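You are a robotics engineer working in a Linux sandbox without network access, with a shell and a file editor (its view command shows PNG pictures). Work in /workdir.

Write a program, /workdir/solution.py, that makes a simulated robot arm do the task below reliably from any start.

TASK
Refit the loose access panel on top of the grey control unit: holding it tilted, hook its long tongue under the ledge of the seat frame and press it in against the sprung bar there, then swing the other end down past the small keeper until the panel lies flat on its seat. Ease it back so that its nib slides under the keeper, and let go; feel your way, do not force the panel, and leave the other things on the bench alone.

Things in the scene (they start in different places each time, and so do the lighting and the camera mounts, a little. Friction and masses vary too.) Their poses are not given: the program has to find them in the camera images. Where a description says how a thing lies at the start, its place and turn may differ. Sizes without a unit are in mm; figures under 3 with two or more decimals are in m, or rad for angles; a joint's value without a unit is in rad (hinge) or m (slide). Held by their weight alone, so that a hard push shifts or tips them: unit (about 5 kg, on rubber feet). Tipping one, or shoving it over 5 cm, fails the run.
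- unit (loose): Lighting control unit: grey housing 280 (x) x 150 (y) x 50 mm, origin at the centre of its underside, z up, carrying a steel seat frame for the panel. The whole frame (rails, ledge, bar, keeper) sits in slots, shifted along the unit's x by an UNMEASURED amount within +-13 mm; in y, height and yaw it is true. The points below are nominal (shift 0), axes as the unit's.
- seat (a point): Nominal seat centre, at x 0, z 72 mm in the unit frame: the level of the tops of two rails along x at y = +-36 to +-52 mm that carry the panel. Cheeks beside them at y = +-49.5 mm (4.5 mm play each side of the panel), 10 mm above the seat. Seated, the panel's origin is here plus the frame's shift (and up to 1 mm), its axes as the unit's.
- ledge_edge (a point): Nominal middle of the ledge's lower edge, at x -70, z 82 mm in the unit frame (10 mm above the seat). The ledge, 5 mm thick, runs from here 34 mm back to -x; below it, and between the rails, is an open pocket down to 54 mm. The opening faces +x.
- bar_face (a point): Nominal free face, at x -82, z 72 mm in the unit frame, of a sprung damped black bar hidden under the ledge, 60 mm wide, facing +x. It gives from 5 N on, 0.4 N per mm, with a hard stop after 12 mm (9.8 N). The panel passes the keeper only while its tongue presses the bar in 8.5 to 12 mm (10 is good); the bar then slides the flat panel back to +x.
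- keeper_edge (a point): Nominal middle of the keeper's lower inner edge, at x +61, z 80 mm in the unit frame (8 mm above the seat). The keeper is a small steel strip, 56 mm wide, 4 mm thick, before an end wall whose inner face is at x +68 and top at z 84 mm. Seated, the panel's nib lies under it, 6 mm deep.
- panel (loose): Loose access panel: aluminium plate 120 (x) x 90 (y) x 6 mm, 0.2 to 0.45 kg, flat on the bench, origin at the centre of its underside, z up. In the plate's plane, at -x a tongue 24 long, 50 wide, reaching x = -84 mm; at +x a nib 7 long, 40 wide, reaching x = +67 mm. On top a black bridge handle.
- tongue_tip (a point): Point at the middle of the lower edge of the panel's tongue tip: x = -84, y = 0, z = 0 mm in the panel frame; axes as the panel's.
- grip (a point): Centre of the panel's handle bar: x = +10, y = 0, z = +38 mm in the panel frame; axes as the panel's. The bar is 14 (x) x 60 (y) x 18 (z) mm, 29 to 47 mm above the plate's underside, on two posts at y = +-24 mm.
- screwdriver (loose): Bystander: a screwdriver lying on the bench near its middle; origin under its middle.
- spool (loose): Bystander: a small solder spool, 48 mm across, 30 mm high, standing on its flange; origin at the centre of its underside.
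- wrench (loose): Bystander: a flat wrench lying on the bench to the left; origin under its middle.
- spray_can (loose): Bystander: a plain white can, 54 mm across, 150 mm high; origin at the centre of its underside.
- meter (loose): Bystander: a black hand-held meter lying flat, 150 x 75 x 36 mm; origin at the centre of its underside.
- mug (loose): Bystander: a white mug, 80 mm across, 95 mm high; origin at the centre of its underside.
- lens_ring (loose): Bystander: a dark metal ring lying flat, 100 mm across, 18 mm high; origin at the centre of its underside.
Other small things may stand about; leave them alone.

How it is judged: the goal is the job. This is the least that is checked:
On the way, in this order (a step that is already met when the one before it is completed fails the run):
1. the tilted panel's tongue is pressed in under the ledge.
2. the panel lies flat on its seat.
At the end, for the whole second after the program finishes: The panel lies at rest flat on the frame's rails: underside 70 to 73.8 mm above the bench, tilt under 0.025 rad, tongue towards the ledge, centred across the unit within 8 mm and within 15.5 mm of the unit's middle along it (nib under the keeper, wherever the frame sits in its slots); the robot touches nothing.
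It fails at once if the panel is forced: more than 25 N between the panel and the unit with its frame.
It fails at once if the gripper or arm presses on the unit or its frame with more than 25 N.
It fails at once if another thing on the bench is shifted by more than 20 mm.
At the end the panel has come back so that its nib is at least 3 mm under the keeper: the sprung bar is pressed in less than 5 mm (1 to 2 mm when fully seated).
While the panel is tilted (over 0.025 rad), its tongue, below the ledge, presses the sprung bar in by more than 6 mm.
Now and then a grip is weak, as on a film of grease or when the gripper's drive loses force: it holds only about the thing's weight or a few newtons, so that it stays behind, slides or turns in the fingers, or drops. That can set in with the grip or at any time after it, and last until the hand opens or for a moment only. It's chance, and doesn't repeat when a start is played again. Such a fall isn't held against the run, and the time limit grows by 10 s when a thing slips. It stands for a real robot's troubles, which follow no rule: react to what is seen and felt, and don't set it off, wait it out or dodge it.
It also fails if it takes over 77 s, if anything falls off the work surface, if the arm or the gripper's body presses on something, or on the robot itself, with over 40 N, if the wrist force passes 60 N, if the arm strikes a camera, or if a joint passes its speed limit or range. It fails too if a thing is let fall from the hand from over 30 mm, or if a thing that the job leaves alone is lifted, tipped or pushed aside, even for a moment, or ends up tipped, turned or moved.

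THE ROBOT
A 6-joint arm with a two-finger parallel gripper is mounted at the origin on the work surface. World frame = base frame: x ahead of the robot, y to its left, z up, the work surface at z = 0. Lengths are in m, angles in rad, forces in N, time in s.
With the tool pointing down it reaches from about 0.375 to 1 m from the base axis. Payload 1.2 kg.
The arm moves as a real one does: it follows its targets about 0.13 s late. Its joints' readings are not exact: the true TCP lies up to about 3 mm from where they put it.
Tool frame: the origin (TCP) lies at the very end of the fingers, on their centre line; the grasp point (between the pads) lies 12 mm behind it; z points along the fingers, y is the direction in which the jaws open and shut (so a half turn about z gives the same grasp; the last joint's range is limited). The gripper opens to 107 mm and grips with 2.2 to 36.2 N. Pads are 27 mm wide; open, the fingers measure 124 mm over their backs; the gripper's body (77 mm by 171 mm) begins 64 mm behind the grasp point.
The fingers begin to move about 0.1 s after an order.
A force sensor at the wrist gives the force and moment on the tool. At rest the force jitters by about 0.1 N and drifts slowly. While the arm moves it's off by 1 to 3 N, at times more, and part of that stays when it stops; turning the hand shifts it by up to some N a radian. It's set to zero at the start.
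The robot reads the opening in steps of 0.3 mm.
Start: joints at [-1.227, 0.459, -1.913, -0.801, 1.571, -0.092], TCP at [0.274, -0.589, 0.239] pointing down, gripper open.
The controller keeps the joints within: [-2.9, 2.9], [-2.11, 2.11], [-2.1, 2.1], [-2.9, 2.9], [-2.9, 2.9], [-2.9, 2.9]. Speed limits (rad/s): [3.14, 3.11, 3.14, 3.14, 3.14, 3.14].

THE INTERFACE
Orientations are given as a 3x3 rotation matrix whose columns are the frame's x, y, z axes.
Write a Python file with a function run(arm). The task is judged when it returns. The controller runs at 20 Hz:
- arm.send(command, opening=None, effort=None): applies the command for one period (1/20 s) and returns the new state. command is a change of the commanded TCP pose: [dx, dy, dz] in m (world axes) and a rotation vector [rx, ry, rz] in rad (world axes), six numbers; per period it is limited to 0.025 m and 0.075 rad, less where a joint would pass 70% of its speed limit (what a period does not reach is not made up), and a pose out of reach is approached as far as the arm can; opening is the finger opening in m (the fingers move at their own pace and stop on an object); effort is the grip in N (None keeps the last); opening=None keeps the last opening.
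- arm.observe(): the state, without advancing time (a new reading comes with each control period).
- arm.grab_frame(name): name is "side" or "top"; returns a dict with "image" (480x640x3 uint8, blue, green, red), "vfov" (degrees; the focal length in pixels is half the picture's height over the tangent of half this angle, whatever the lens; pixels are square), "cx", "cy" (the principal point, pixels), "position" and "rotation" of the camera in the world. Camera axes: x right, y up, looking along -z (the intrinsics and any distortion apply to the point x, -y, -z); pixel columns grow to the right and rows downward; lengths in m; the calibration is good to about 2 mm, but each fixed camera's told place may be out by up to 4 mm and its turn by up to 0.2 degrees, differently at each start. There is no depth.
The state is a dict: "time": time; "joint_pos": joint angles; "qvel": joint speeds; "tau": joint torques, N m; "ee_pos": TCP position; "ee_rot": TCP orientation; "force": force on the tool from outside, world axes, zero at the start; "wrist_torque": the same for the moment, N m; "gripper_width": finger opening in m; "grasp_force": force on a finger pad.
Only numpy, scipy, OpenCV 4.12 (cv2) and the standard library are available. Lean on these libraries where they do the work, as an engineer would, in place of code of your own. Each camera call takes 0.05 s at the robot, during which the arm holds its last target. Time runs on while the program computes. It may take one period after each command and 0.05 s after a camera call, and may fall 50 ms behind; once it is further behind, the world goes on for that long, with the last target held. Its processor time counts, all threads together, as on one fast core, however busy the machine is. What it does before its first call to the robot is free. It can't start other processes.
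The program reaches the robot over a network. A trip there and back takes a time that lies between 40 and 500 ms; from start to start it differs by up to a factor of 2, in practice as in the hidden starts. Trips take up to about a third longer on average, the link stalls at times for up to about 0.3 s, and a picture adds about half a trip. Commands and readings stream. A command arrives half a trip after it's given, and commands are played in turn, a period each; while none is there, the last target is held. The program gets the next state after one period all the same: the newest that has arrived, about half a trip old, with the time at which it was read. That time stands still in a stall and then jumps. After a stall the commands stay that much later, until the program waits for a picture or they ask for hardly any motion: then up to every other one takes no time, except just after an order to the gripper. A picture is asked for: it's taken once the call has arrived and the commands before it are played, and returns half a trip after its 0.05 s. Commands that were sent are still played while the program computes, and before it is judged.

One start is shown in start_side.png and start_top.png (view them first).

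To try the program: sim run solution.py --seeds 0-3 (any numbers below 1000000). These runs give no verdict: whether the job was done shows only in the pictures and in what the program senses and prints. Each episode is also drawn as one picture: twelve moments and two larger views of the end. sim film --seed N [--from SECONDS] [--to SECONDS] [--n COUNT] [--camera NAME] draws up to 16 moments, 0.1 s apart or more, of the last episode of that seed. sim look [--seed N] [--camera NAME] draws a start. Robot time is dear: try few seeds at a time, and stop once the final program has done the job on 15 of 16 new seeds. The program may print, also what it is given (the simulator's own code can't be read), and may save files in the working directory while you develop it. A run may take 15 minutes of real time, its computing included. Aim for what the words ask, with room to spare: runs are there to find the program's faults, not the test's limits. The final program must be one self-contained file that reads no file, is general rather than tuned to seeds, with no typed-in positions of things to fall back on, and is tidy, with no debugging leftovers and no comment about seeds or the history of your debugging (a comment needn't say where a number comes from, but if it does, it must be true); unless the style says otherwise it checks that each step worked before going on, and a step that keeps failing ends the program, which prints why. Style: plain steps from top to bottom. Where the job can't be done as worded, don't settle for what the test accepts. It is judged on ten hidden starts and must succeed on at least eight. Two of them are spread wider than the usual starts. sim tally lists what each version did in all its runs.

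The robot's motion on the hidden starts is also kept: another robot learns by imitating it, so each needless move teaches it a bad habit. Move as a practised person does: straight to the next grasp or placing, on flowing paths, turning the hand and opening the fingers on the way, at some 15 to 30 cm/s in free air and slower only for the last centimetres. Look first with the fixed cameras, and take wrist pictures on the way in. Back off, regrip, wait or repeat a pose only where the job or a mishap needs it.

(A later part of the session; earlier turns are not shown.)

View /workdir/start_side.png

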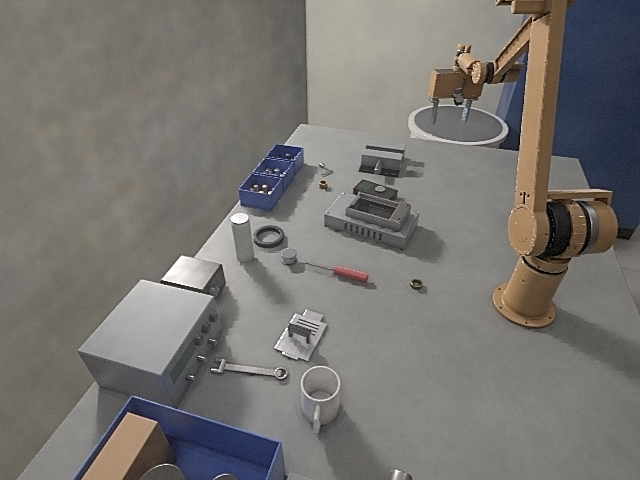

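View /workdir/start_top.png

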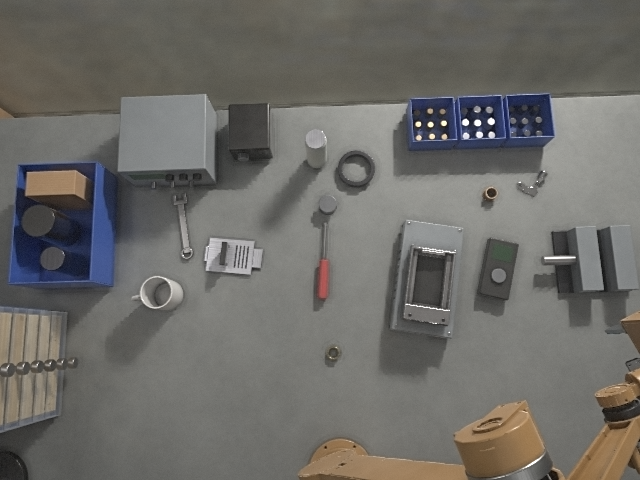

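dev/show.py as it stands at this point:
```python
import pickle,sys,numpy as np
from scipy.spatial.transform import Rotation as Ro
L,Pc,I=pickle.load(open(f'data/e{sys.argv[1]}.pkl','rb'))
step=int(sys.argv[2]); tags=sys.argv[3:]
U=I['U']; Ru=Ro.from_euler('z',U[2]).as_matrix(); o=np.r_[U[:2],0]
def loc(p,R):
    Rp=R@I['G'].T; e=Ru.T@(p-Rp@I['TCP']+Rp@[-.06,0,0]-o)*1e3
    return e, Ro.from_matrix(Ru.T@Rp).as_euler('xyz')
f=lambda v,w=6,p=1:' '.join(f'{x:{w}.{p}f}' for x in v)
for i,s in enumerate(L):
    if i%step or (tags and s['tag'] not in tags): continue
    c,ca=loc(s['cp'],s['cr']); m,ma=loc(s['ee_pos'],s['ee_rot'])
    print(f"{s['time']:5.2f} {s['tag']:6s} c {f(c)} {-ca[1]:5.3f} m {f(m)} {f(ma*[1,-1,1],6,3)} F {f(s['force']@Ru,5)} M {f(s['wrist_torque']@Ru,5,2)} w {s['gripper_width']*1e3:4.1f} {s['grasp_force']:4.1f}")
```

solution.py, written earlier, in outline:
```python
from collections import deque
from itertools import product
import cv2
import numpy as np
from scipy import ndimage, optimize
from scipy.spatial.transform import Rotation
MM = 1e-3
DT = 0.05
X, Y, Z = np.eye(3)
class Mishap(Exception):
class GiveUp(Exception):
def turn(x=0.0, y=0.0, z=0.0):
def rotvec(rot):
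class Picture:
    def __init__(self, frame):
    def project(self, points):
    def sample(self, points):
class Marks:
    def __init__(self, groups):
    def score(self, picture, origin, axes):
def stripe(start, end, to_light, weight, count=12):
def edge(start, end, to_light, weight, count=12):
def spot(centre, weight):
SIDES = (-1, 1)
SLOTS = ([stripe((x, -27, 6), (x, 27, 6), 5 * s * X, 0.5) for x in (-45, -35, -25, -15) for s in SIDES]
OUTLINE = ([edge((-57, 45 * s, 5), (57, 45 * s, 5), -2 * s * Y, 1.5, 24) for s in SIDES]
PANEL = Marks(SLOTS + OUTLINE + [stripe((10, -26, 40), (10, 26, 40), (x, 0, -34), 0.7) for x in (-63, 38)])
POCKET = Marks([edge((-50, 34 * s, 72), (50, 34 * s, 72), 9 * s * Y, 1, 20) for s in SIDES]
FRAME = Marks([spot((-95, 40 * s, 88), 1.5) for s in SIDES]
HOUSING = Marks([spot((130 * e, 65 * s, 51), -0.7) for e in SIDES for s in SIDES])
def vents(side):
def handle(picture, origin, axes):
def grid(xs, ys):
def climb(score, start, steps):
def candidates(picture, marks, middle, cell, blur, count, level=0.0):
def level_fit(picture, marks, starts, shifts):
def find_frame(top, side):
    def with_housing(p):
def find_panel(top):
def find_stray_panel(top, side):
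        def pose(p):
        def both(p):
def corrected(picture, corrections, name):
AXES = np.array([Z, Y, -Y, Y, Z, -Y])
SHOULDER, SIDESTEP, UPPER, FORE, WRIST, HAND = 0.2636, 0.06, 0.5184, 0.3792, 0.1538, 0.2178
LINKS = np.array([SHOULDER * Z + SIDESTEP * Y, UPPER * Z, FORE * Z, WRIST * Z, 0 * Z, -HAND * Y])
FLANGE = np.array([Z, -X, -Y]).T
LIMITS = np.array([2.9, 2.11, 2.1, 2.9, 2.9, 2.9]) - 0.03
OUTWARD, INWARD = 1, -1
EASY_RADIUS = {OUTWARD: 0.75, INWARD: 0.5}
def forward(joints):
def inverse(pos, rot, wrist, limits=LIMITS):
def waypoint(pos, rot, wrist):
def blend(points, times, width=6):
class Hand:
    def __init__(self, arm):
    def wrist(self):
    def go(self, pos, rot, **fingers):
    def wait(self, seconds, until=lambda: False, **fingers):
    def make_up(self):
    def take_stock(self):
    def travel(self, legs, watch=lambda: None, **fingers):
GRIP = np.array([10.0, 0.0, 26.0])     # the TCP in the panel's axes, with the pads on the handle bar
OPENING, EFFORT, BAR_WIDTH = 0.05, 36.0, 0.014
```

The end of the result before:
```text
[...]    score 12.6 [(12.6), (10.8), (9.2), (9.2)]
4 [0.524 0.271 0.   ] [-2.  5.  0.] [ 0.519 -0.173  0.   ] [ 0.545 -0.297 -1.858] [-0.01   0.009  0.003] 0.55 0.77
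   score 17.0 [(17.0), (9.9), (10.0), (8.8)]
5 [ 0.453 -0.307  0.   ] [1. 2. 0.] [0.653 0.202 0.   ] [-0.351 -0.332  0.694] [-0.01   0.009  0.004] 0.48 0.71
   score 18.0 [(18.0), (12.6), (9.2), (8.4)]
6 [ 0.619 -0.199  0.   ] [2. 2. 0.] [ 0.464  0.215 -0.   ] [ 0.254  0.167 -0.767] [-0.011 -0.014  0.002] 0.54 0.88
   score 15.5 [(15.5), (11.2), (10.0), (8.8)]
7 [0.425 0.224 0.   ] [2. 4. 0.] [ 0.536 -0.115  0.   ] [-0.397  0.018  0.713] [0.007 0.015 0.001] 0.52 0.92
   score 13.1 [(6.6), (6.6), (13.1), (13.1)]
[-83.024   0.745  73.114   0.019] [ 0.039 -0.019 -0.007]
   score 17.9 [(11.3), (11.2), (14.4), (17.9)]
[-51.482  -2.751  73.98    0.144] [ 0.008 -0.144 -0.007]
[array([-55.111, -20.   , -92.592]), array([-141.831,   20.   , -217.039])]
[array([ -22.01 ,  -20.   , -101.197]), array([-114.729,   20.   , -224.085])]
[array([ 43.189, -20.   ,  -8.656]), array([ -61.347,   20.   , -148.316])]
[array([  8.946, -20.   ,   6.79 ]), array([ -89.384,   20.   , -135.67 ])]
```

```bash
cd /workdir; cat > dev/wrap.py <<'E'

import pickle, sys, os
LOG=[];PICS=[];INFO={};TAG=['']
class Spy:
    def __init__(s,arm): s.arm=arm
    def observe(s): return s.arm.observe()
    def grab_frame(s,n):
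        f=s.arm.grab_frame(n); PICS.append((n,f)); return f
    def send(s,c,opening=None,effort=None):
        opening,effort=inject(opening,effort)
        return s.arm.send(c,opening=opening,effort=effort)
def inject(o,e): return o,e
_go=Hand.go
def go(self,pos,rot,**k):
    _go(self,pos,rot,**k); LOG.append(dict(self.state,cp=pos,cr=rot,tag=TAG[0],G=INFO.get('G'),pt=None if 'g' not in INFO else INFO['g'].point.copy()))
Hand.go=go
NOTE=[]
def tagged(name):
    f=globals()[name]
    def g(*a,**k):
        TAG[0]=name; n=len(LOG); r=f(*a,**k)
        if name=='first_look': INFO.update(frame=r[0],panel=r[1]); NOTE.append(f"U{np.round(r[0][0][:2],3)} P{np.round(r[1][0][:2],3)} yaw {np.arctan2(r[1][1][1,0],r[1][1][0,0]):.2f} gap{np.round((r[2]['top']-r[2]['side'])[:2]*1e3)}")
        if name=='choose_grasp': INFO.update(g=r,G=r.axes); NOTE.append(f"w{r.pick_wrist},{r.fit_wrist}")
        if name=='pick': NOTE.append(f"pt{np.round(INFO['g'].point[1:]*1e3,1)}")
        if name=='find_stray_panel': NOTE.append(f"stray{np.round(r[0],3)} {np.round(Rotation.from_matrix(r[1]).as_euler('xyz'),2)} st{np.round(pose_stance(INFO['frame'],*r),2)}")
        if name in('lower_to_contact','press_bar'): NOTE.append(f"{name[:5]}={r:.1f}")
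        if name in('swing_down','ease_back'): NOTE.append(f"{name[:5]}{np.round(a[0].stance,3)} push {a[0].push:.1f}")
        if name=='lower_to_contact': TAG[0]='touch_rails'
        return r
    globals()[name]=g
for _n in 'first_look choose_grasp pick carry touch_rails lower_to_contact press_bar swing_down ease_back let_go stand_aside find_stray_panel'.split(): tagged(_n)
_run=run
def run(arm):
    np.set_printoptions(suppress=True)
    try:
        _run(Spy(arm))
    finally:
        INFO.pop('g',None); p=INFO['panel'][0]; name=f"{p[0]*1e3:.0f}{abs(p[1])*1e3:.0f}"
        print(' | '.join(NOTE)); print('log',name)
        pickle.dump((LOG,PICS,INFO),open(f'/workdir/data/r{name}.pkl','wb'))
E
cat > dev/show.py <<'E'
import pickle,sys,numpy as np
sys.path.insert(0,'.'); from solution import *
L,Pc,I=pickle.load(open(f'data/r{sys.argv[1]}.pkl','rb'))
step=int(sys.argv[2]); tags=sys.argv[3:]; F=I['frame']
def loc(s,p,R):
    A=R@s['G'].T; return pose_stance(F,p-A@s['pt'],A)
f=lambda v,p=1:' '.join(f'{x:.{p}f}' for x in v)
for i,s in enumerate(L):
    if i%step or (tags and not any(s['tag'].startswith(t) for t in tags)): continue
    c=loc(s,s['cp'],s['cr']); m=loc(s,s['ee_pos'],s['ee_rot'])
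    print(f"{s['time']:.2f} {s['tag'][:5]} c {f(c[:3])} {c[3]:.3f} m {f(m[:3])} {m[3]:.3f} F {f(s['force']@F[1])} M {f(s['wrist_torque']@F[1],2)} w {s['gripper_width']*1e3:.1f} {s['grasp_force']:.1f}")
E
cat solution.py dev/wrap.py > dev/t.py; sim run dev/t.py --seeds 0-3
```

```text
seed 0: ran (19.47 s, 0.24 s of it while the program computed)
  peaks (forces smoothed over 0.04 s; joint_speed as a share of its limit): {'wrist_N': 11.02, 'joint_speed': 0.31}
  printed:
    The panel is seated.
    U[0.563 0.243] P[ 0.547 -0.079] yaw -1.34 gap[-9.  1.] | w-1,-1 | pt[ 0.1 26.9] | lower=71.6 | press=-83.6 | swing[-94.554  -0.05   72.479  -0.006] push 10.6 | ease_[-87.067   0.084  72.551  -0.004] push 7.0
    log 54779
seed 1: ran (20.89 s, 0.22 s of it while the program computed)
  peaks (forces smoothed over 0.04 s; joint_speed as a share of its limit): {'wrist_N': 10.72, 'joint_speed': 0.25}
  printed:
    The panel is seated.
    U[ 0.579 -0.27 ] P[0.63  0.215] yaw -0.07 gap[ 1. -5.] | w-1,-1 | pt[ 0.4 26.9] | lower=71.8 | press=-83.5 | swing[-94.392   0.014  72.895  -0.007] push 10.9 | ease_[-86.599  -0.21   72.873  -0.004] push 7.2
    log 630215
seed 2: ran (21.1 s, 0.28 s of it while the program computed)
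  peaks (forces smoothed over 0.04 s; joint_speed as a share of its limit): {'wrist_N': 12.19, 'joint_speed': 0.31}
  printed:
    The panel is seated.
    U[0.524 0.271] P[ 0.519 -0.173] yaw -2.24 gap[-2.  5.] | w-1,-1 | pt[ 0.1 27.1] | lower=71.7 | press=-87.9 | swing[-98.837   0.242  72.5    -0.006] push 10.7 | ease_[-91.074   0.354  72.515  -0.004] push 6.7
    log 519173
seed 3: ran (20.5 s, 0.24 s of it while the program computed)
  peaks (forces smoothed over 0.04 s; joint_speed as a share of its limit): {'wrist_N': 11.74, 'joint_speed': 0.3}
  printed:
    The panel is seated.
    U[ 0.474 -0.196] P[0.589 0.081] yaw 1.66 gap[-2.  0.] | w-1,-1 | pt[ 0.  26.9] | lower=72.7 | press=-83.2 | swing[-94.197  -0.682  74.321   0.002] push 10.8 | ease_[-86.556  -0.752  74.167  -0.003] push 6.9
    log 58981
seed 0 drawn, picture: /workdir/pics/film_16_0.png
seed 1 drawn, picture: /workdir/pics/film_16_1.png
seed 2 drawn, picture: /workdir/pics/film_16_2.png
seed 3 drawn, picture: /workdir/pics/film_16_3.png
4 run
```

```bash
cd /workdir; python3 dev/show.py 519173 2 | tail -n +52; python3 dev/show.py 58981 2 swing ease let
```

View /workdir/pics/film_16_2.png

```text
5.89 pick c 137.2 -432.1 0.0 -0.000 m 137.1 -431.7 2.9 -0.000 F -4.0 -0.4 0.1 M 0.02 -0.01 0.05 w 50.0 0.0
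5.96 pick c 137.2 -432.1 0.0 -0.000 m 137.3 -431.7 1.8 -0.000 F -4.4 0.0 -0.1 M 0.02 -0.02 0.06 w 50.0 0.0
6.08 pick c 137.2 -432.1 0.0 -0.000 m 137.5 -431.8 1.2 -0.000 F -4.3 -0.3 -0.2 M 0.02 -0.02 0.05 w 41.4 0.0
6.18 pick c 137.2 -432.1 0.0 -0.000 m 137.4 -432.0 1.1 0.000 F -5.7 -1.3 -0.4 M -0.57 0.37 0.11 w 22.3 2.8
6.28 carry c 137.4 -431.8 0.3 -0.000 m 137.4 -431.8 0.0 -0.000 F -3.7 0.2 1.7 M 0.01 -0.05 0.05 w 13.9 36.0
6.37 carry c 137.5 -431.8 2.5 -0.000 m 137.4 -431.7 0.0 -0.000 F -3.4 0.2 2.6 M 0.03 -0.12 0.04 w 13.9 36.0
6.49 carry c 137.8 -431.9 8.7 -0.000 m 137.4 -431.8 0.0 -0.000 F -3.1 0.0 4.0 M 0.01 -0.19 0.04 w 13.9 36.0
6.58 carry c 138.2 -432.0 20.5 -0.000 m 137.4 -431.8 0.0 -0.000 F -2.8 0.0 3.6 M 0.01 -0.22 0.03 w 13.9 36.0
6.68 carry c 138.5 -432.1 36.2 -0.000 m 137.2 -431.8 0.1 0.000 F -4.2 -0.1 -4.1 M -0.03 -0.00 0.05 w 13.9 36.0
6.78 carry c 138.5 -432.2 54.3 -0.000 m 136.6 -431.7 3.1 0.001 F -4.0 0.3 -4.3 M -0.02 0.01 0.05 w 13.9 36.0
6.88 carry c 138.5 -432.2 73.6 -0.000 m 136.6 -431.7 12.6 0.001 F -3.8 -0.3 -2.8 M -0.02 0.00 0.05 w 13.9 36.0
6.99 carry c 138.6 -432.3 94.9 -0.000 m 137.7 -431.9 30.2 0.001 F -3.8 -0.8 -3.4 M -0.03 -0.01 0.05 w 13.9 36.0
7.09 carry c 138.5 -431.7 117.5 0.000 m 138.3 -432.1 48.4 0.000 F -4.1 -0.1 -3.3 M -0.02 -0.02 0.05 w 13.9 36.0
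7.17 carry c 137.8 -428.0 138.4 0.001 m 138.5 -432.1 64.4 0.000 F -3.7 0.2 -3.5 M -0.02 -0.02 0.06 w 13.9 36.0
7.29 carry c 135.8 -418.2 154.0 0.003 m 138.5 -432.2 88.3 0.000 F -4.3 -0.8 -2.9 M -0.03 -0.01 0.04 w 13.9 36.0
7.39 carry c 132.1 -400.7 162.0 0.008 m 138.5 -432.1 110.5 0.000 F -4.7 -0.5 -3.6 M -0.05 0.01 0.05 w 13.9 36.0
7.48 carry c 126.5 -377.5 164.8 0.015 m 138.1 -430.2 130.3 0.001 F -3.9 -1.0 -3.0 M -0.09 0.01 0.06 w 13.9 36.0
7.58 carry c 119.3 -351.6 165.0 0.025 m 136.9 -424.1 147.0 0.002 F -3.3 -1.3 -1.8 M -0.13 0.02 0.04 w 13.9 36.0
7.68 carry c 110.6 -325.0 164.9 0.036 m 133.8 -408.8 159.4 0.006 F -3.8 -2.2 -2.1 M -0.10 0.02 0.05 w 13.9 36.0
7.78 carry c 100.9 -298.3 164.7 0.048 m 129.1 -388.0 164.4 0.012 F -5.3 -1.6 -3.6 M -0.06 0.01 0.06 w 13.9 36.0
7.88 carry c 90.1 -271.3 164.6 0.061 m 122.5 -363.1 165.9 0.021 F -4.2 -2.5 -2.7 M -0.01 -0.01 0.06 w 13.9 36.0
7.96 carry c 78.4 -244.3 164.4 0.076 m 116.4 -343.3 166.5 0.028 F -4.3 -1.3 -2.7 M 0.02 0.02 0.06 w 13.9 36.0
8.09 carry c 66.0 -217.2 164.2 0.091 m 104.0 -307.5 166.4 0.044 F -3.8 -1.0 -1.5 M 0.02 0.04 0.06 w 13.9 36.0
8.18 carry c 53.0 -190.1 164.1 0.107 m 94.4 -282.9 166.2 0.056 F -2.9 -2.3 -2.4 M 0.04 0.04 0.05 w 13.9 36.0
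8.27 carry c 39.6 -163.1 164.0 0.123 m 85.0 -260.4 166.0 0.068 F -3.6 -1.5 -3.7 M 0.04 0.07 0.07 w 13.9 36.0
8.39 carry c 25.7 -136.2 163.9 0.139 m 69.9 -226.5 165.8 0.086 F -1.9 -1.5 -4.1 M 0.05 0.07 0.05 w 13.9 36.0
8.47 carry c 11.5 -109.5 163.9 0.156 m 59.3 -203.9 165.7 0.099 F -0.9 -2.6 -2.4 M 0.05 0.10 0.05 w 13.9 36.0
8.58 carry c -2.8 -83.1 164.0 0.172 m 44.9 -174.6 165.6 0.117 F -1.6 -2.4 -4.5 M 0.06 0.11 0.05 w 13.9 36.0
8.69 carry c -17.2 -57.1 164.1 0.188 m 30.0 -145.5 165.5 0.134 F -1.4 -2.2 -3.8 M 0.05 0.14 0.04 w 13.9 36.0
8.78 carry c -30.4 -33.7 162.8 0.201 m 18.3 -123.1 165.5 0.148 F -1.6 -2.5 -3.4 M 0.05 0.16 0.04 w 13.9 36.0
8.88 carry c -40.7 -15.5 158.5 0.211 m 4.0 -96.6 165.5 0.164 F -1.2 -2.4 -3.7 M 0.05 0.18 0.04 w 13.9 36.0
8.97 carry c -46.6 -4.8 149.3 0.217 m -10.3 -70.4 165.6 0.180 F -1.1 -2.0 -2.8 M 0.06 0.20 0.03 w 13.9 36.0
9.08 carry c -49.0 -0.4 136.3 0.220 m -25.3 -43.7 165.0 0.196 F -0.9 -1.7 -3.2 M 0.08 0.25 0.04 w 13.9 36.0
9.18 carry c -49.5 0.3 122.7 0.220 m -36.9 -23.1 162.0 0.208 F -0.7 -0.3 -3.5 M 0.11 0.28 0.05 w 13.9 36.0
9.28 carry c -49.7 0.2 112.2 0.220 m -44.5 -8.8 155.1 0.216 F -1.1 -1.1 -2.4 M 0.13 0.30 0.06 w 13.9 36.0
9.38 carry c -49.9 0.1 106.4 0.220 m -47.8 -2.1 144.4 0.221 F -1.2 -0.8 -2.2 M 0.09 0.29 0.04 w 13.9 36.0
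9.48 carry c -50.0 0.0 104.3 0.220 m -49.2 -0.2 128.7 0.221 F -1.4 -0.9 -3.5 M 0.03 0.29 0.03 w 13.9 36.0
9.57 carry c -50.0 0.0 104.0 0.220 m -49.6 -0.5 116.9 0.219 F -0.4 -1.8 -3.9 M 0.02 0.29 0.03 w 13.9 36.0
9.62 lower c -50.1 0.0 103.4 0.220 m -49.7 -0.6 112.7 0.219 F -1.1 -1.6 -3.8 M 0.02 0.29 0.02 w 13.9 36.0
9.79 lower c -50.6 0.0 101.3 0.220 m -49.8 -0.7 104.6 0.219 F -1.0 -1.5 -3.1 M 0.02 0.28 0.03 w 13.9 36.0
9.89 lower c -51.5 0.0 97.8 0.220 m -49.7 -0.5 103.9 0.220 F -1.0 -1.3 -3.2 M 0.02 0.26 0.03 w 13.9 36.0
9.97 lower c -52.1 0.0 94.9 0.220 m -49.9 -0.3 103.4 0.221 F -0.6 -1.7 -2.7 M 0.02 0.26 0.02 w 13.9 36.0
10.07 lower c -52.5 0.0 93.2 0.220 m -50.5 -0.1 101.2 0.221 F -0.8 -1.6 -2.9 M 0.02 0.26 0.02 w 13.9 36.0
10.18 lower c -53.1 0.0 90.7 0.220 m -51.6 -0.1 97.3 0.221 F -1.2 -2.0 -3.1 M 0.01 0.28 0.03 w 13.9 36.0
10.28 lower c -53.9 0.0 87.6 0.220 m -52.4 -0.2 94.4 0.220 F -0.9 -1.3 -3.1 M 0.02 0.27 0.03 w 13.9 36.0
10.39 lower c -54.0 0.0 87.0 0.220 m -52.8 -0.1 92.2 0.220 F -1.1 -1.2 -2.7 M 0.02 0.26 0.03 w 13.9 36.0
10.48 lower c -54.0 0.0 87.0 0.220 m -53.3 -0.1 89.9 0.221 F -1.2 -1.5 -3.2 M 0.01 0.26 0.03 w 13.9 36.0
10.58 lower c -54.3 0.0 86.2 0.220 m -54.0 -0.1 87.3 0.220 F -0.6 -1.7 -3.3 M 0.02 0.28 0.02 w 13.9 36.0
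10.69 lower c -54.6 0.0 85.3 0.220 m -54.2 -0.1 86.4 0.220 F -0.5 -1.1 -2.7 M 0.01 0.27 0.02 w 13.9 36.0
10.78 lower c -54.9 0.0 84.4 0.220 m -54.2 -0.1 86.2 0.220 F -0.7 -1.1 -2.8 M 0.02 0.27 0.02 w 13.9 36.0
10.89 lower c -55.2 -0.0 83.5 0.220 m -54.5 -0.1 85.3 0.221 F -0.8 -1.5 -2.6 M 0.02 0.27 0.02 w 13.9 36.0
10.99 lower c -55.5 -0.0 82.6 0.220 m -54.9 -0.1 84.3 0.220 F -0.4 -1.5 -3.0 M 0.02 0.26 0.03 w 13.9 36.0
11.08 lower c -55.8 -0.0 81.7 0.220 m -55.2 -0.1 83.5 0.220 F -0.8 -1.6 -2.7 M 0.02 0.27 0.02 w 13.9 36.0
11.18 lower c -56.1 -0.0 80.8 0.220 m -55.5 -0.1 82.5 0.220 F -0.7 -1.4 -2.8 M 0.01 0.27 0.03 w 13.9 36.0
11.29 lower c -56.4 0.0 79.9 0.220 m -55.8 -0.1 81.7 0.220 F -1.0 -1.2 -2.5 M 0.01 0.27 0.02 w 13.9 36.0
11.38 lower c -56.7 0.0 79.0 0.220 m -56.0 -0.1 80.9 0.220 F -0.9 -1.7 -3.0 M 0.01 0.27 0.03 w 13.9 36.0
11.49 lower c -57.0 -0.0 78.1 0.220 m -56.3 -0.1 79.9 0.220 F -1.1 -1.6 -3.0 M 0.02 0.27 0.03 w 13.9 36.0
11.57 lower c -57.3 -0.0 77.2 0.220 m -56.6 -0.1 79.2 0.220 F -0.8 -1.5 -3.0 M 0.01 0.27 0.02 w 13.9 36.0
11.68 lower c -57.6 -0.0 76.3 0.220 m -56.9 -0.1 78.3 0.220 F -1.2 -1.7 -3.0 M 0.02 0.27 0.03 w 13.9 36.0
11.79 lower c -57.9 0.0 75.4 0.220 m -57.2 -0.1 77.2 0.220 F -0.7 -1.2 -2.6 M 0.01 0.27 0.03 w 13.9 36.0
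11.88 lower c -58.2 0.0 74.5 0.220 m -57.5 -0.1 76.4 0.220 F -0.7 -1.5 -2.8 M 0.02 0.27 0.03 w 13.9 36.0
11.98 lower c -58.5 0.0 73.6 0.220 m -57.8 -0.1 75.5 0.220 F -0.9 -1.3 -2.6 M 0.01 0.28 0.02 w 13.9 36.0
12.08 lower c -58.8 -0.0 72.7 0.220 m -58.1 -0.1 74.6 0.220 F -0.7 -1.3 -2.8 M 0.02 0.27 0.03 w 13.9 36.0
12.18 lower c -59.1 -0.0 71.8 0.220 m -58.4 -0.1 73.7 0.220 F -0.7 -1.1 -3.0 M 0.02 0.27 0.02 w 13.9 36.0
12.28 lower c -59.4 -0.0 70.9 0.220 m -58.7 -0.1 72.8 0.220 F -0.8 -1.5 -2.8 M 0.02 0.27 0.02 w 13.9 36.0
12.38 lower c -59.7 0.0 70.0 0.220 m -59.0 -0.1 71.9 0.220 F -0.7 -1.4 -1.8 M 0.06 0.26 0.02 w 13.9 36.0
12.48 press c -60.8 0.0 73.2 0.220 m -59.2 -0.1 71.6 0.220 F 0.1 -1.6 1.8 M 0.07 0.17 0.02 w 13.9 36.0
12.57 press c -62.8 -0.0 73.2 0.220 m -59.3 -0.1 71.3 0.221 F 0.6 -1.4 5.2 M 0.06 0.11 0.03 w 13.9 36.1
12.69 press c -64.8 -0.0 73.2 0.220 m -59.9 -0.2 71.3 0.221 F 0.7 -1.7 5.6 M 0.07 0.08 0.03 w 13.9 36.1
12.78 press c -66.4 -0.0 73.2 0.220 m -61.7 -0.2 71.7 0.220 F -0.2 -1.0 0.4 M 0.07 0.20 0.02 w 13.9 36.0
12.88 press c -68.3 0.0 73.2 0.220 m -63.9 -0.2 71.8 0.219 F -0.9 -1.1 -0.3 M 0.07 0.23 0.02 w 13.9 36.0
12.97 press c -70.3 -0.0 73.2 0.220 m -65.8 -0.2 71.9 0.219 F -0.9 -1.4 -1.6 M 0.06 0.25 0.02 w 13.9 36.0
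13.09 press c -72.3 0.0 73.2 0.220 m -67.8 -0.2 72.0 0.220 F -0.8 -1.2 -2.4 M 0.04 0.26 0.02 w 13.9 36.0
13.18 press c -74.0 0.0 73.2 0.220 m -69.5 -0.2 72.2 0.220 F -0.9 -1.6 -3.2 M 0.02 0.26 0.03 w 13.9 36.0
13.28 press c -75.9 0.0 73.2 0.220 m -71.5 -0.1 72.4 0.220 F -0.8 -1.0 -3.0 M 0.02 0.27 0.03 w 13.9 36.0
13.39 press c -77.9 0.0 73.2 0.220 m -73.4 -0.1 72.6 0.220 F -0.7 -1.3 -3.0 M 0.02 0.27 0.02 w 13.9 36.0
13.48 press c -79.8 0.0 73.2 0.220 m -75.0 -0.1 72.6 0.220 F -1.0 -1.5 -2.8 M 0.02 0.27 0.02 w 13.9 36.0
13.58 press c -81.7 0.0 73.2 0.220 m -77.0 -0.1 72.7 0.220 F -1.0 -1.7 -3.2 M 0.02 0.26 0.02 w 13.9 36.0
13.68 press c -83.6 0.0 73.2 0.220 m -78.7 -0.1 72.7 0.220 F -0.5 -1.3 -3.0 M 0.01 0.28 0.02 w 13.9 36.0
13.78 press c -85.4 0.0 73.2 0.220 m -80.7 -0.1 72.7 0.220 F -0.6 -1.4 -3.2 M 0.01 0.27 0.02 w 13.9 36.0
13.88 press c -87.2 -0.0 73.2 0.220 m -82.6 -0.1 72.7 0.220 F -0.8 -1.2 -3.1 M 0.02 0.26 0.02 w 13.9 36.0
13.97 press c -89.0 0.0 73.2 0.220 m -84.3 -0.1 72.7 0.220 F -0.8 -1.3 -3.1 M 0.02 0.26 0.02 w 13.9 36.0
14.07 press c -90.9 -0.0 73.2 0.220 m -86.2 -0.1 72.7 0.220 F -0.7 -1.4 -2.9 M 0.01 0.27 0.03 w 13.9 36.0
14.18 press c -92.8 -0.0 73.2 0.220 m -87.8 -0.1 72.7 0.222 F 1.5 -1.3 -2.6 M 0.01 -0.23 0.07 w 13.9 36.0
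14.29 press c -94.2 -0.0 73.2 0.220 m -88.2 -0.1 72.7 0.225 F 5.0 -1.5 -2.5 M -0.07 -1.05 0.15 w 13.9 36.0
14.38 press c -95.3 0.0 73.2 0.220 m -89.5 -0.1 72.8 0.226 F 5.7 -1.5 -2.1 M -0.04 -1.21 0.15 w 13.9 36.0
14.48 press c -96.7 0.0 73.2 0.220 m -90.9 -0.1 72.9 0.227 F 5.8 -1.6 -2.0 M -0.04 -1.31 0.16 w 13.9 36.0
14.58 press c -97.9 0.0 73.2 0.220 m -92.1 -0.1 72.9 0.227 F 6.1 -1.2 -2.0 M -0.04 -1.38 0.15 w 13.9 36.0
14.69 press c -99.0 -0.0 73.2 0.220 m -93.2 -0.2 72.9 0.227 F 7.0 -1.3 -1.6 M -0.04 -1.50 0.17 w 13.9 36.0
14.78 press c -100.1 0.0 73.2 0.220 m -94.2 -0.2 72.9 0.228 F 6.9 -1.4 -1.8 M -0.04 -1.57 0.17 w 13.9 36.0
14.89 press c -101.2 0.0 73.2 0.220 m -95.3 -0.2 72.9 0.228 F 7.3 -1.3 -1.6 M -0.05 -1.66 0.18 w 13.9 36.0
14.97 press c -102.3 -0.0 73.2 0.220 m -96.1 -0.2 72.9 0.229 F 7.7 -1.8 -1.3 M -0.05 -1.73 0.18 w 13.9 36.0
15.08 swing c -102.5 -0.0 73.2 0.210 m -97.2 -0.2 73.0 0.229 F 7.7 -1.4 -1.1 M -0.05 -1.82 0.19 w 13.9 36.0
15.19 swing c -102.5 -0.0 73.2 0.190 m -98.1 -0.2 73.0 0.229 F 8.2 -1.5 -1.2 M -0.06 -1.88 0.20 w 13.9 36.1
15.29 swing c -102.5 0.0 73.2 0.175 m -98.9 -0.0 73.4 0.226 F 7.9 -2.6 -3.1 M -0.24 -1.95 0.23 w 13.9 36.1
15.39 swing c -102.5 0.0 73.2 0.165 m -99.2 0.3 73.6 0.211 F 8.2 -2.2 -3.7 M -0.16 -1.99 0.22 w 13.9 36.1
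15.49 swing c -102.4 -0.0 73.2 0.151 m -99.1 0.2 73.0 0.194 F 8.3 -1.5 -2.7 M -0.05 -2.01 0.19 w 13.9 36.1
15.58 swing c -102.4 -0.0 73.2 0.135 m -99.1 0.2 72.8 0.183 F 8.2 -1.4 -3.5 M -0.02 -2.00 0.20 w 13.9 36.1
15.68 swing c -102.3 0.0 73.2 0.123 m -99.1 0.3 72.9 0.171 F 8.6 -1.4 -4.2 M -0.03 -2.06 0.20 w 13.9 36.1
15.78 swing c -102.3 0.0 73.2 0.110 m -99.1 0.3 72.9 0.158 F 8.5 -1.2 -4.4 M -0.00 -2.08 0.19 w 13.9 36.1
15.88 swing c -102.2 0.0 73.2 0.096 m -99.0 0.3 72.7 0.144 F 8.3 -1.0 -3.5 M 0.05 -2.11 0.19 w 13.9 36.1
15.97 swing c -102.2 0.0 73.2 0.084 m -98.9 0.3 72.8 0.131 F 8.7 -1.3 -3.8 M 0.05 -2.11 0.19 w 13.9 36.1
16.07 swing c -102.2 -0.0 73.2 0.071 m -98.9 0.4 72.8 0.118 F 8.4 -1.1 -3.9 M 0.05 -2.13 0.19 w 13.9 36.1
16.19 swing c -102.2 0.0 73.2 0.057 m -98.9 0.3 72.7 0.103 F 9.0 -0.9 -3.5 M 0.09 -2.15 0.17 w 13.9 36.1
16.29 swing c -102.1 0.0 73.2 0.044 m -98.9 0.4 72.7 0.090 F 9.0 -1.1 -3.8 M 0.09 -2.16 0.19 w 13.9 36.1
16.38 swing c -102.1 0.0 73.2 0.030 m -98.9 0.4 72.7 0.078 F 8.6 -1.3 -3.5 M 0.09 -2.18 0.19 w 13.9 36.1
16.48 swing c -102.1 -0.0 73.2 0.017 m -98.8 0.3 72.7 0.064 F 9.0 -1.3 -3.2 M 0.11 -2.19 0.19 w 13.9 36.1
16.59 swing c -102.1 -0.0 73.2 0.004 m -98.8 0.3 72.7 0.049 F 9.1 -1.1 -3.0 M 0.13 -2.21 0.19 w 13.9 36.1
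16.67 swing c -102.1 -0.0 73.2 -0.010 m -98.8 0.3 72.7 0.039 F 8.9 -1.0 -3.9 M 0.13 -2.22 0.19 w 13.9 36.1
16.79 swing c -102.1 0.0 73.2 -0.018 m -98.8 0.3 72.7 0.023 F 9.1 -1.4 -3.2 M 0.15 -2.25 0.20 w 13.9 36.1
16.79 swing c -102.1 0.0 72.7 -0.018 m -98.8 0.3 72.7 0.023 F 9.1 -1.4 -3.2 M 0.15 -2.25 0.20 w 13.9 36.1
16.97 swing c -102.1 0.0 72.2 -0.018 m -98.8 0.3 72.6 0.001 F 9.7 -1.1 -2.1 M 0.22 -2.22 0.20 w 13.9 36.0
17.07 swing c -102.1 0.0 71.7 -0.018 m -98.8 0.2 72.6 -0.005 F 9.3 -0.5 -1.6 M 0.26 -2.18 0.18 w 13.9 36.0
17.18 swing c -102.1 0.0 71.2 -0.018 m -98.8 0.2 72.6 -0.006 F 9.2 -1.2 -1.2 M 0.20 -2.21 0.19 w 13.9 36.0
17.28 swing c -102.1 0.0 70.8 -0.018 m -98.8 0.2 72.5 -0.006 F 9.6 -1.3 0.7 M 0.20 -2.20 0.20 w 13.9 36.0
17.37 swing c -102.1 0.0 70.6 -0.018 m -98.8 0.2 72.5 -0.006 F 9.7 -1.1 2.5 M 0.19 -2.19 0.21 w 13.9 36.0
17.48 ease_ c -100.5 -0.0 72.5 -0.017 m -98.8 0.2 72.5 -0.006 F 9.6 -1.1 4.7 M 0.18 -2.18 0.21 w 13.9 36.0
17.58 ease_ c -98.9 -0.0 72.5 -0.016 m -98.8 0.2 72.5 -0.007 F 9.4 -1.5 6.9 M 0.18 -2.18 0.21 w 13.9 36.0
17.68 ease_ c -97.3 0.0 72.5 -0.014 m -98.6 0.3 72.5 -0.007 F 7.5 -1.5 -0.7 M 0.14 -1.85 0.23 w 13.9 36.0
17.78 ease_ c -95.8 0.0 72.5 -0.013 m -97.7 0.4 72.6 -0.006 F 6.9 -1.6 -1.9 M 0.08 -1.79 0.26 w 13.9 36.0
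17.89 ease_ c -94.6 -0.0 72.5 -0.012 m -96.3 0.4 72.6 -0.006 F 6.5 -1.5 -2.0 M 0.09 -1.64 0.23 w 13.9 36.0
17.99 ease_ c -93.3 0.0 72.5 -0.011 m -95.0 0.4 72.5 -0.006 F 6.0 -1.6 -1.7 M 0.09 -1.54 0.22 w 13.9 36.0
18.08 ease_ c -92.0 -0.0 72.5 -0.010 m -93.9 0.4 72.5 -0.005 F 6.1 -1.4 -1.8 M 0.08 -1.46 0.21 w 13.9 36.0
18.19 ease_ c -91.5 -0.0 72.5 -0.010 m -92.7 0.4 72.5 -0.004 F 5.9 -1.5 -2.0 M 0.08 -1.37 0.20 w 13.9 36.0
18.28 ease_ c -91.5 -0.0 72.5 -0.010 m -91.6 0.4 72.5 -0.004 F 5.1 -1.2 -2.0 M 0.05 -1.29 0.19 w 13.9 36.0
18.38 let_g c -91.5 -0.0 72.5 -0.010 m -90.6 0.3 72.5 -0.003 F 5.3 -1.5 -1.9 M 0.07 -1.26 0.18 w 13.9 36.0
18.49 let_g c -91.5 -0.0 72.5 -0.010 m -90.2 0.3 72.5 -0.003 F 4.8 -1.4 -2.0 M 0.07 -1.27 0.19 w 13.9 36.0
18.58 let_g c -91.5 -0.0 72.5 -0.010 m -90.4 0.5 72.7 -0.004 F 2.4 0.2 -0.6 M 0.22 -0.71 0.06 w 15.5 2.0
18.69 let_g c -91.5 0.0 72.7 -0.010 m -91.7 0.1 73.5 -0.009 F -0.5 -1.6 0.2 M 0.01 0.00 0.03 w 33.3 0.0
18.77 let_g c -91.5 0.0 74.2 -0.010 m -91.8 0.0 73.2 -0.009 F -0.4 -1.2 0.1 M 0.00 0.00 0.02 w 45.9 0.0
18.87 let_g c -91.4 0.1 78.4 -0.010 m -91.9 -0.1 72.8 -0.010 F -0.6 -1.1 0.1 M 0.01 0.01 0.02 w 49.5 0.0
18.97 let_g c -91.2 0.1 87.4 -0.010 m -92.0 -0.2 72.9 -0.011 F -0.7 -0.9 -0.1 M 0.01 -0.00 0.02 w 50.0 0.0
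18.97 let_g c -91.0 0.2 100.6 -0.010 m -92.0 -0.2 72.9 -0.011 F -0.7 -0.9 -0.1 M 0.01 -0.00 0.02 w 50.0 0.0
19.18 let_g c -91.0 0.2 115.6 -0.010 m -92.1 -0.2 79.5 -0.012 F -0.7 -1.2 0.1 M 0.01 -0.01 0.02 w 50.0 0.0
19.28 let_g c -91.1 0.1 127.9 -0.010 m -91.7 0.1 82.4 -0.010 F -0.7 -1.3 -0.4 M 0.01 -0.00 0.02 w 50.0 0.0
19.38 let_g c -91.2 0.0 134.8 -0.010 m -92.0 -0.1 88.6 -0.012 F -0.9 -0.9 -1.4 M 0.00 -0.01 0.01 w 50.0 0.0
19.48 let_g c -91.3 0.0 137.3 -0.010 m -91.6 0.1 102.9 -0.011 F -1.0 -1.4 -0.7 M -0.00 -0.01 0.02 w 50.0 0.0
14.42 swing c -97.8 0.0 74.2 0.200 m -93.0 -0.3 74.1 0.230 F 6.6 -1.5 0.1 M 0.09 -1.85 0.04 w 13.9 33.8
14.53 swing c -97.8 -0.0 74.2 0.180 m -93.9 -0.4 74.5 0.227 F 6.5 -0.6 -0.7 M 0.20 -1.84 0.04 w 13.9 33.8
14.61 swing c -97.8 0.0 74.2 0.168 m -94.5 -0.8 75.1 0.215 F 5.8 -1.1 -0.5 M 0.16 -1.76 0.04 w 13.9 33.8
14.72 swing c -97.7 0.0 74.2 0.153 m -94.2 -0.7 74.8 0.195 F 6.7 -1.3 1.8 M 0.10 -2.04 0.05 w 13.9 33.8
14.82 swing c -97.7 0.0 74.2 0.136 m -94.0 -0.7 74.6 0.183 F 7.2 -1.7 1.9 M 0.09 -2.13 0.05 w 13.9 33.8
14.93 swing c -97.7 -0.0 74.2 0.123 m -94.0 -0.7 74.8 0.167 F 7.0 -1.6 1.1 M 0.11 -2.12 0.06 w 13.9 33.8
14.93 swing c -97.7 0.0 74.2 0.110 m -94.0 -0.7 74.8 0.166 F 7.0 -1.5 1.2 M 0.11 -2.11 0.07 w 13.9 33.8
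14.93 swing c -97.7 -0.0 74.2 0.107 m -94.0 -0.7 74.8 0.166 F 7.0 -1.5 1.2 M 0.11 -2.11 0.07 w 13.9 33.8
15.22 swing c -97.8 -0.0 74.2 0.096 m -93.8 -0.7 74.3 0.136 F 7.8 -2.1 2.1 M 0.00 -2.17 0.07 w 13.9 33.8
15.32 swing c -97.8 -0.0 74.2 0.081 m -94.2 -0.8 74.8 0.131 F 6.7 -1.4 0.7 M 0.10 -2.03 0.08 w 13.9 33.8
15.42 swing c -97.8 0.0 74.2 0.072 m -94.0 -0.7 74.6 0.124 F 8.0 -1.6 1.5 M 0.03 -2.17 0.08 w 13.9 33.8
15.52 swing c -97.8 -0.0 74.2 0.065 m -94.0 -0.7 74.5 0.119 F 7.8 -1.7 1.0 M 0.06 -2.15 0.08 w 13.9 33.8
15.62 swing c -97.8 -0.0 74.2 0.058 m -94.2 -0.8 74.9 0.106 F 7.8 -1.4 1.0 M 0.10 -2.12 0.08 w 13.9 33.8
15.72 swing c -97.7 -0.0 74.2 0.047 m -94.0 -0.8 74.5 0.095 F 8.4 -2.2 1.3 M 0.01 -2.20 0.08 w 13.9 33.8
15.82 swing c -97.8 0.0 74.2 0.035 m -94.0 -0.7 74.3 0.085 F 7.8 -2.1 1.5 M -0.01 -2.17 0.09 w 13.9 33.8
15.92 swing c -97.8 -0.0 74.2 0.025 m -94.1 -0.7 74.4 0.078 F 7.7 -2.1 1.2 M -0.00 -2.17 0.09 w 13.9 33.8
16.01 swing c -97.7 0.0 74.2 0.018 m -94.1 -0.8 74.5 0.071 F 7.7 -1.9 0.5 M 0.04 -2.15 0.09 w 13.9 33.8
16.11 swing c -97.7 -0.0 74.2 0.010 m -94.1 -0.8 74.5 0.060 F 7.4 -1.9 0.2 M 0.02 -2.18 0.10 w 13.9 33.8
16.21 swing c -97.7 -0.0 74.2 0.000 m -94.1 -0.8 74.4 0.049 F 8.0 -2.2 1.3 M 0.00 -2.18 0.11 w 13.9 33.8
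16.32 swing c -97.7 -0.0 74.2 -0.011 m -94.1 -0.7 74.3 0.038 F 7.7 -2.1 1.4 M -0.02 -2.18 0.12 w 13.9 33.8
16.41 swing c -97.7 0.0 74.2 -0.018 m -94.2 -0.7 74.3 0.031 F 7.4 -2.3 1.3 M -0.01 -2.18 0.12 w 13.9 33.8
16.52 swing c -97.7 0.0 73.7 -0.018 m -94.2 -0.7 74.4 0.022 F 7.5 -2.0 0.7 M 0.01 -2.18 0.14 w 13.9 33.8
16.62 swing c -97.7 0.0 73.2 -0.018 m -94.2 -0.7 74.4 0.012 F 7.6 -1.9 1.0 M 0.02 -2.19 0.15 w 13.9 33.8
16.72 swing c -97.7 0.0 72.7 -0.018 m -94.2 -0.7 74.3 0.002 F 8.1 -2.4 1.4 M -0.00 -2.19 0.15 w 13.9 33.8
16.81 ease_ c -96.1 -0.0 74.3 -0.017 m -94.2 -0.6 74.0 -0.004 F 8.0 -2.4 2.3 M -0.05 -2.19 0.17 w 13.9 33.8
16.92 ease_ c -94.5 -0.0 74.3 -0.016 m -94.2 -0.6 73.9 -0.006 F 7.9 -1.9 2.9 M -0.01 -2.18 0.18 w 13.9 33.8
17.02 ease_ c -92.9 -0.0 74.3 -0.014 m -94.3 -0.6 73.7 -0.006 F 8.3 -1.9 3.1 M -0.02 -2.22 0.18 w 13.9 33.8
17.12 ease_ c -91.7 -0.0 74.3 -0.014 m -94.3 -0.6 73.8 -0.007 F 6.0 -2.0 -0.5 M 0.01 -1.80 0.17 w 13.9 33.8
17.22 ease_ c -91.2 -0.0 74.3 -0.013 m -93.3 -0.7 74.1 -0.006 F 5.7 -1.4 -1.7 M 0.06 -1.80 0.13 w 13.9 33.8
17.31 ease_ c -90.2 -0.0 74.3 -0.012 m -92.1 -0.7 74.1 -0.006 F 5.3 -1.5 -2.2 M 0.05 -1.70 0.13 w 13.9 33.8
17.43 ease_ c -88.9 0.0 74.3 -0.012 m -90.5 -0.7 74.1 -0.005 F 4.2 -1.8 -2.1 M 0.02 -1.59 0.13 w 13.9 33.8
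17.52 ease_ c -87.6 -0.0 74.3 -0.011 m -89.6 -0.7 74.1 -0.005 F 4.6 -1.6 -2.4 M 0.02 -1.58 0.13 w 13.9 33.8
17.62 ease_ c -86.8 0.0 74.3 -0.010 m -89.0 -0.7 74.1 -0.004 F 4.2 -1.7 -2.3 M 0.02 -1.52 0.13 w 13.9 33.8
17.72 ease_ c -86.8 0.0 74.3 -0.010 m -88.1 -0.7 74.2 -0.004 F 3.7 -1.6 -2.4 M 0.02 -1.44 0.12 w 13.9 33.8
17.82 ease_ c -86.8 0.0 74.3 -0.010 m -86.9 -0.7 74.2 -0.003 F 3.1 -1.4 -3.2 M 0.01 -1.33 0.13 w 13.9 33.8
17.92 let_g c -86.8 0.0 74.3 -0.010 m -85.9 -0.7 74.1 -0.003 F 3.1 -1.7 -2.8 M 0.00 -1.28 0.12 w 13.9 33.8
18.02 let_g c -86.8 0.0 74.3 -0.010 m -85.3 -0.7 74.1 -0.003 F 2.9 -2.2 -2.5 M -0.02 -1.28 0.13 w 13.9 33.8
18.12 let_g c -86.8 0.0 74.3 -0.010 m -85.4 -0.7 74.4 -0.004 F -0.0 -1.8 -0.9 M 0.09 -0.60 0.04 w 15.5 1.8
18.21 let_g c -86.8 -0.0 74.5 -0.010 m -86.8 -0.5 75.2 -0.009 F -2.6 -2.2 0.0 M -0.00 0.05 0.02 w 28.3 0.0
18.32 let_g c -86.8 -0.0 76.0 -0.010 m -87.0 -0.3 74.9 -0.010 F -2.5 -2.1 -0.0 M 0.00 0.03 0.02 w 47.2 0.0
18.42 let_g c -86.7 -0.1 80.3 -0.010 m -87.1 -0.3 74.6 -0.010 F -2.8 -2.3 -0.2 M -0.01 0.03 0.01 w 49.5 0.0
18.52 let_g c -86.5 -0.1 89.2 -0.010 m -87.4 -0.1 74.9 -0.011 F -2.5 -2.5 -0.1 M -0.02 0.03 0.01 w 50.0 0.0
18.62 let_g c -86.3 -0.2 102.5 -0.010 m -87.7 0.2 77.2 -0.013 F -2.4 -1.6 -0.8 M -0.00 0.04 0.02 w 50.0 0.0
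18.73 let_g c -86.3 -0.2 117.4 -0.010 m -87.3 0.1 84.8 -0.013 F -2.5 -1.6 -1.3 M -0.00 0.04 0.01 w 50.0 0.0
18.82 let_g c -86.4 -0.1 129.7 -0.010 m -86.7 -0.1 96.8 -0.011 F -3.1 -2.2 -0.5 M 0.00 0.03 0.03 w 50.0 0.0
18.92 let_g c -86.5 -0.0 136.6 -0.010 m -86.3 -0.3 110.2 -0.010 F -2.7 -2.0 0.2 M -0.01 0.04 0.03 w 50.0 0.0
19.02 let_g c -86.6 -0.0 139.1 -0.010 m -86.0 -0.4 124.1 -0.008 F -3.0 -1.6 0.2 M -0.00 0.04 0.01 w 50.0 0.0
```

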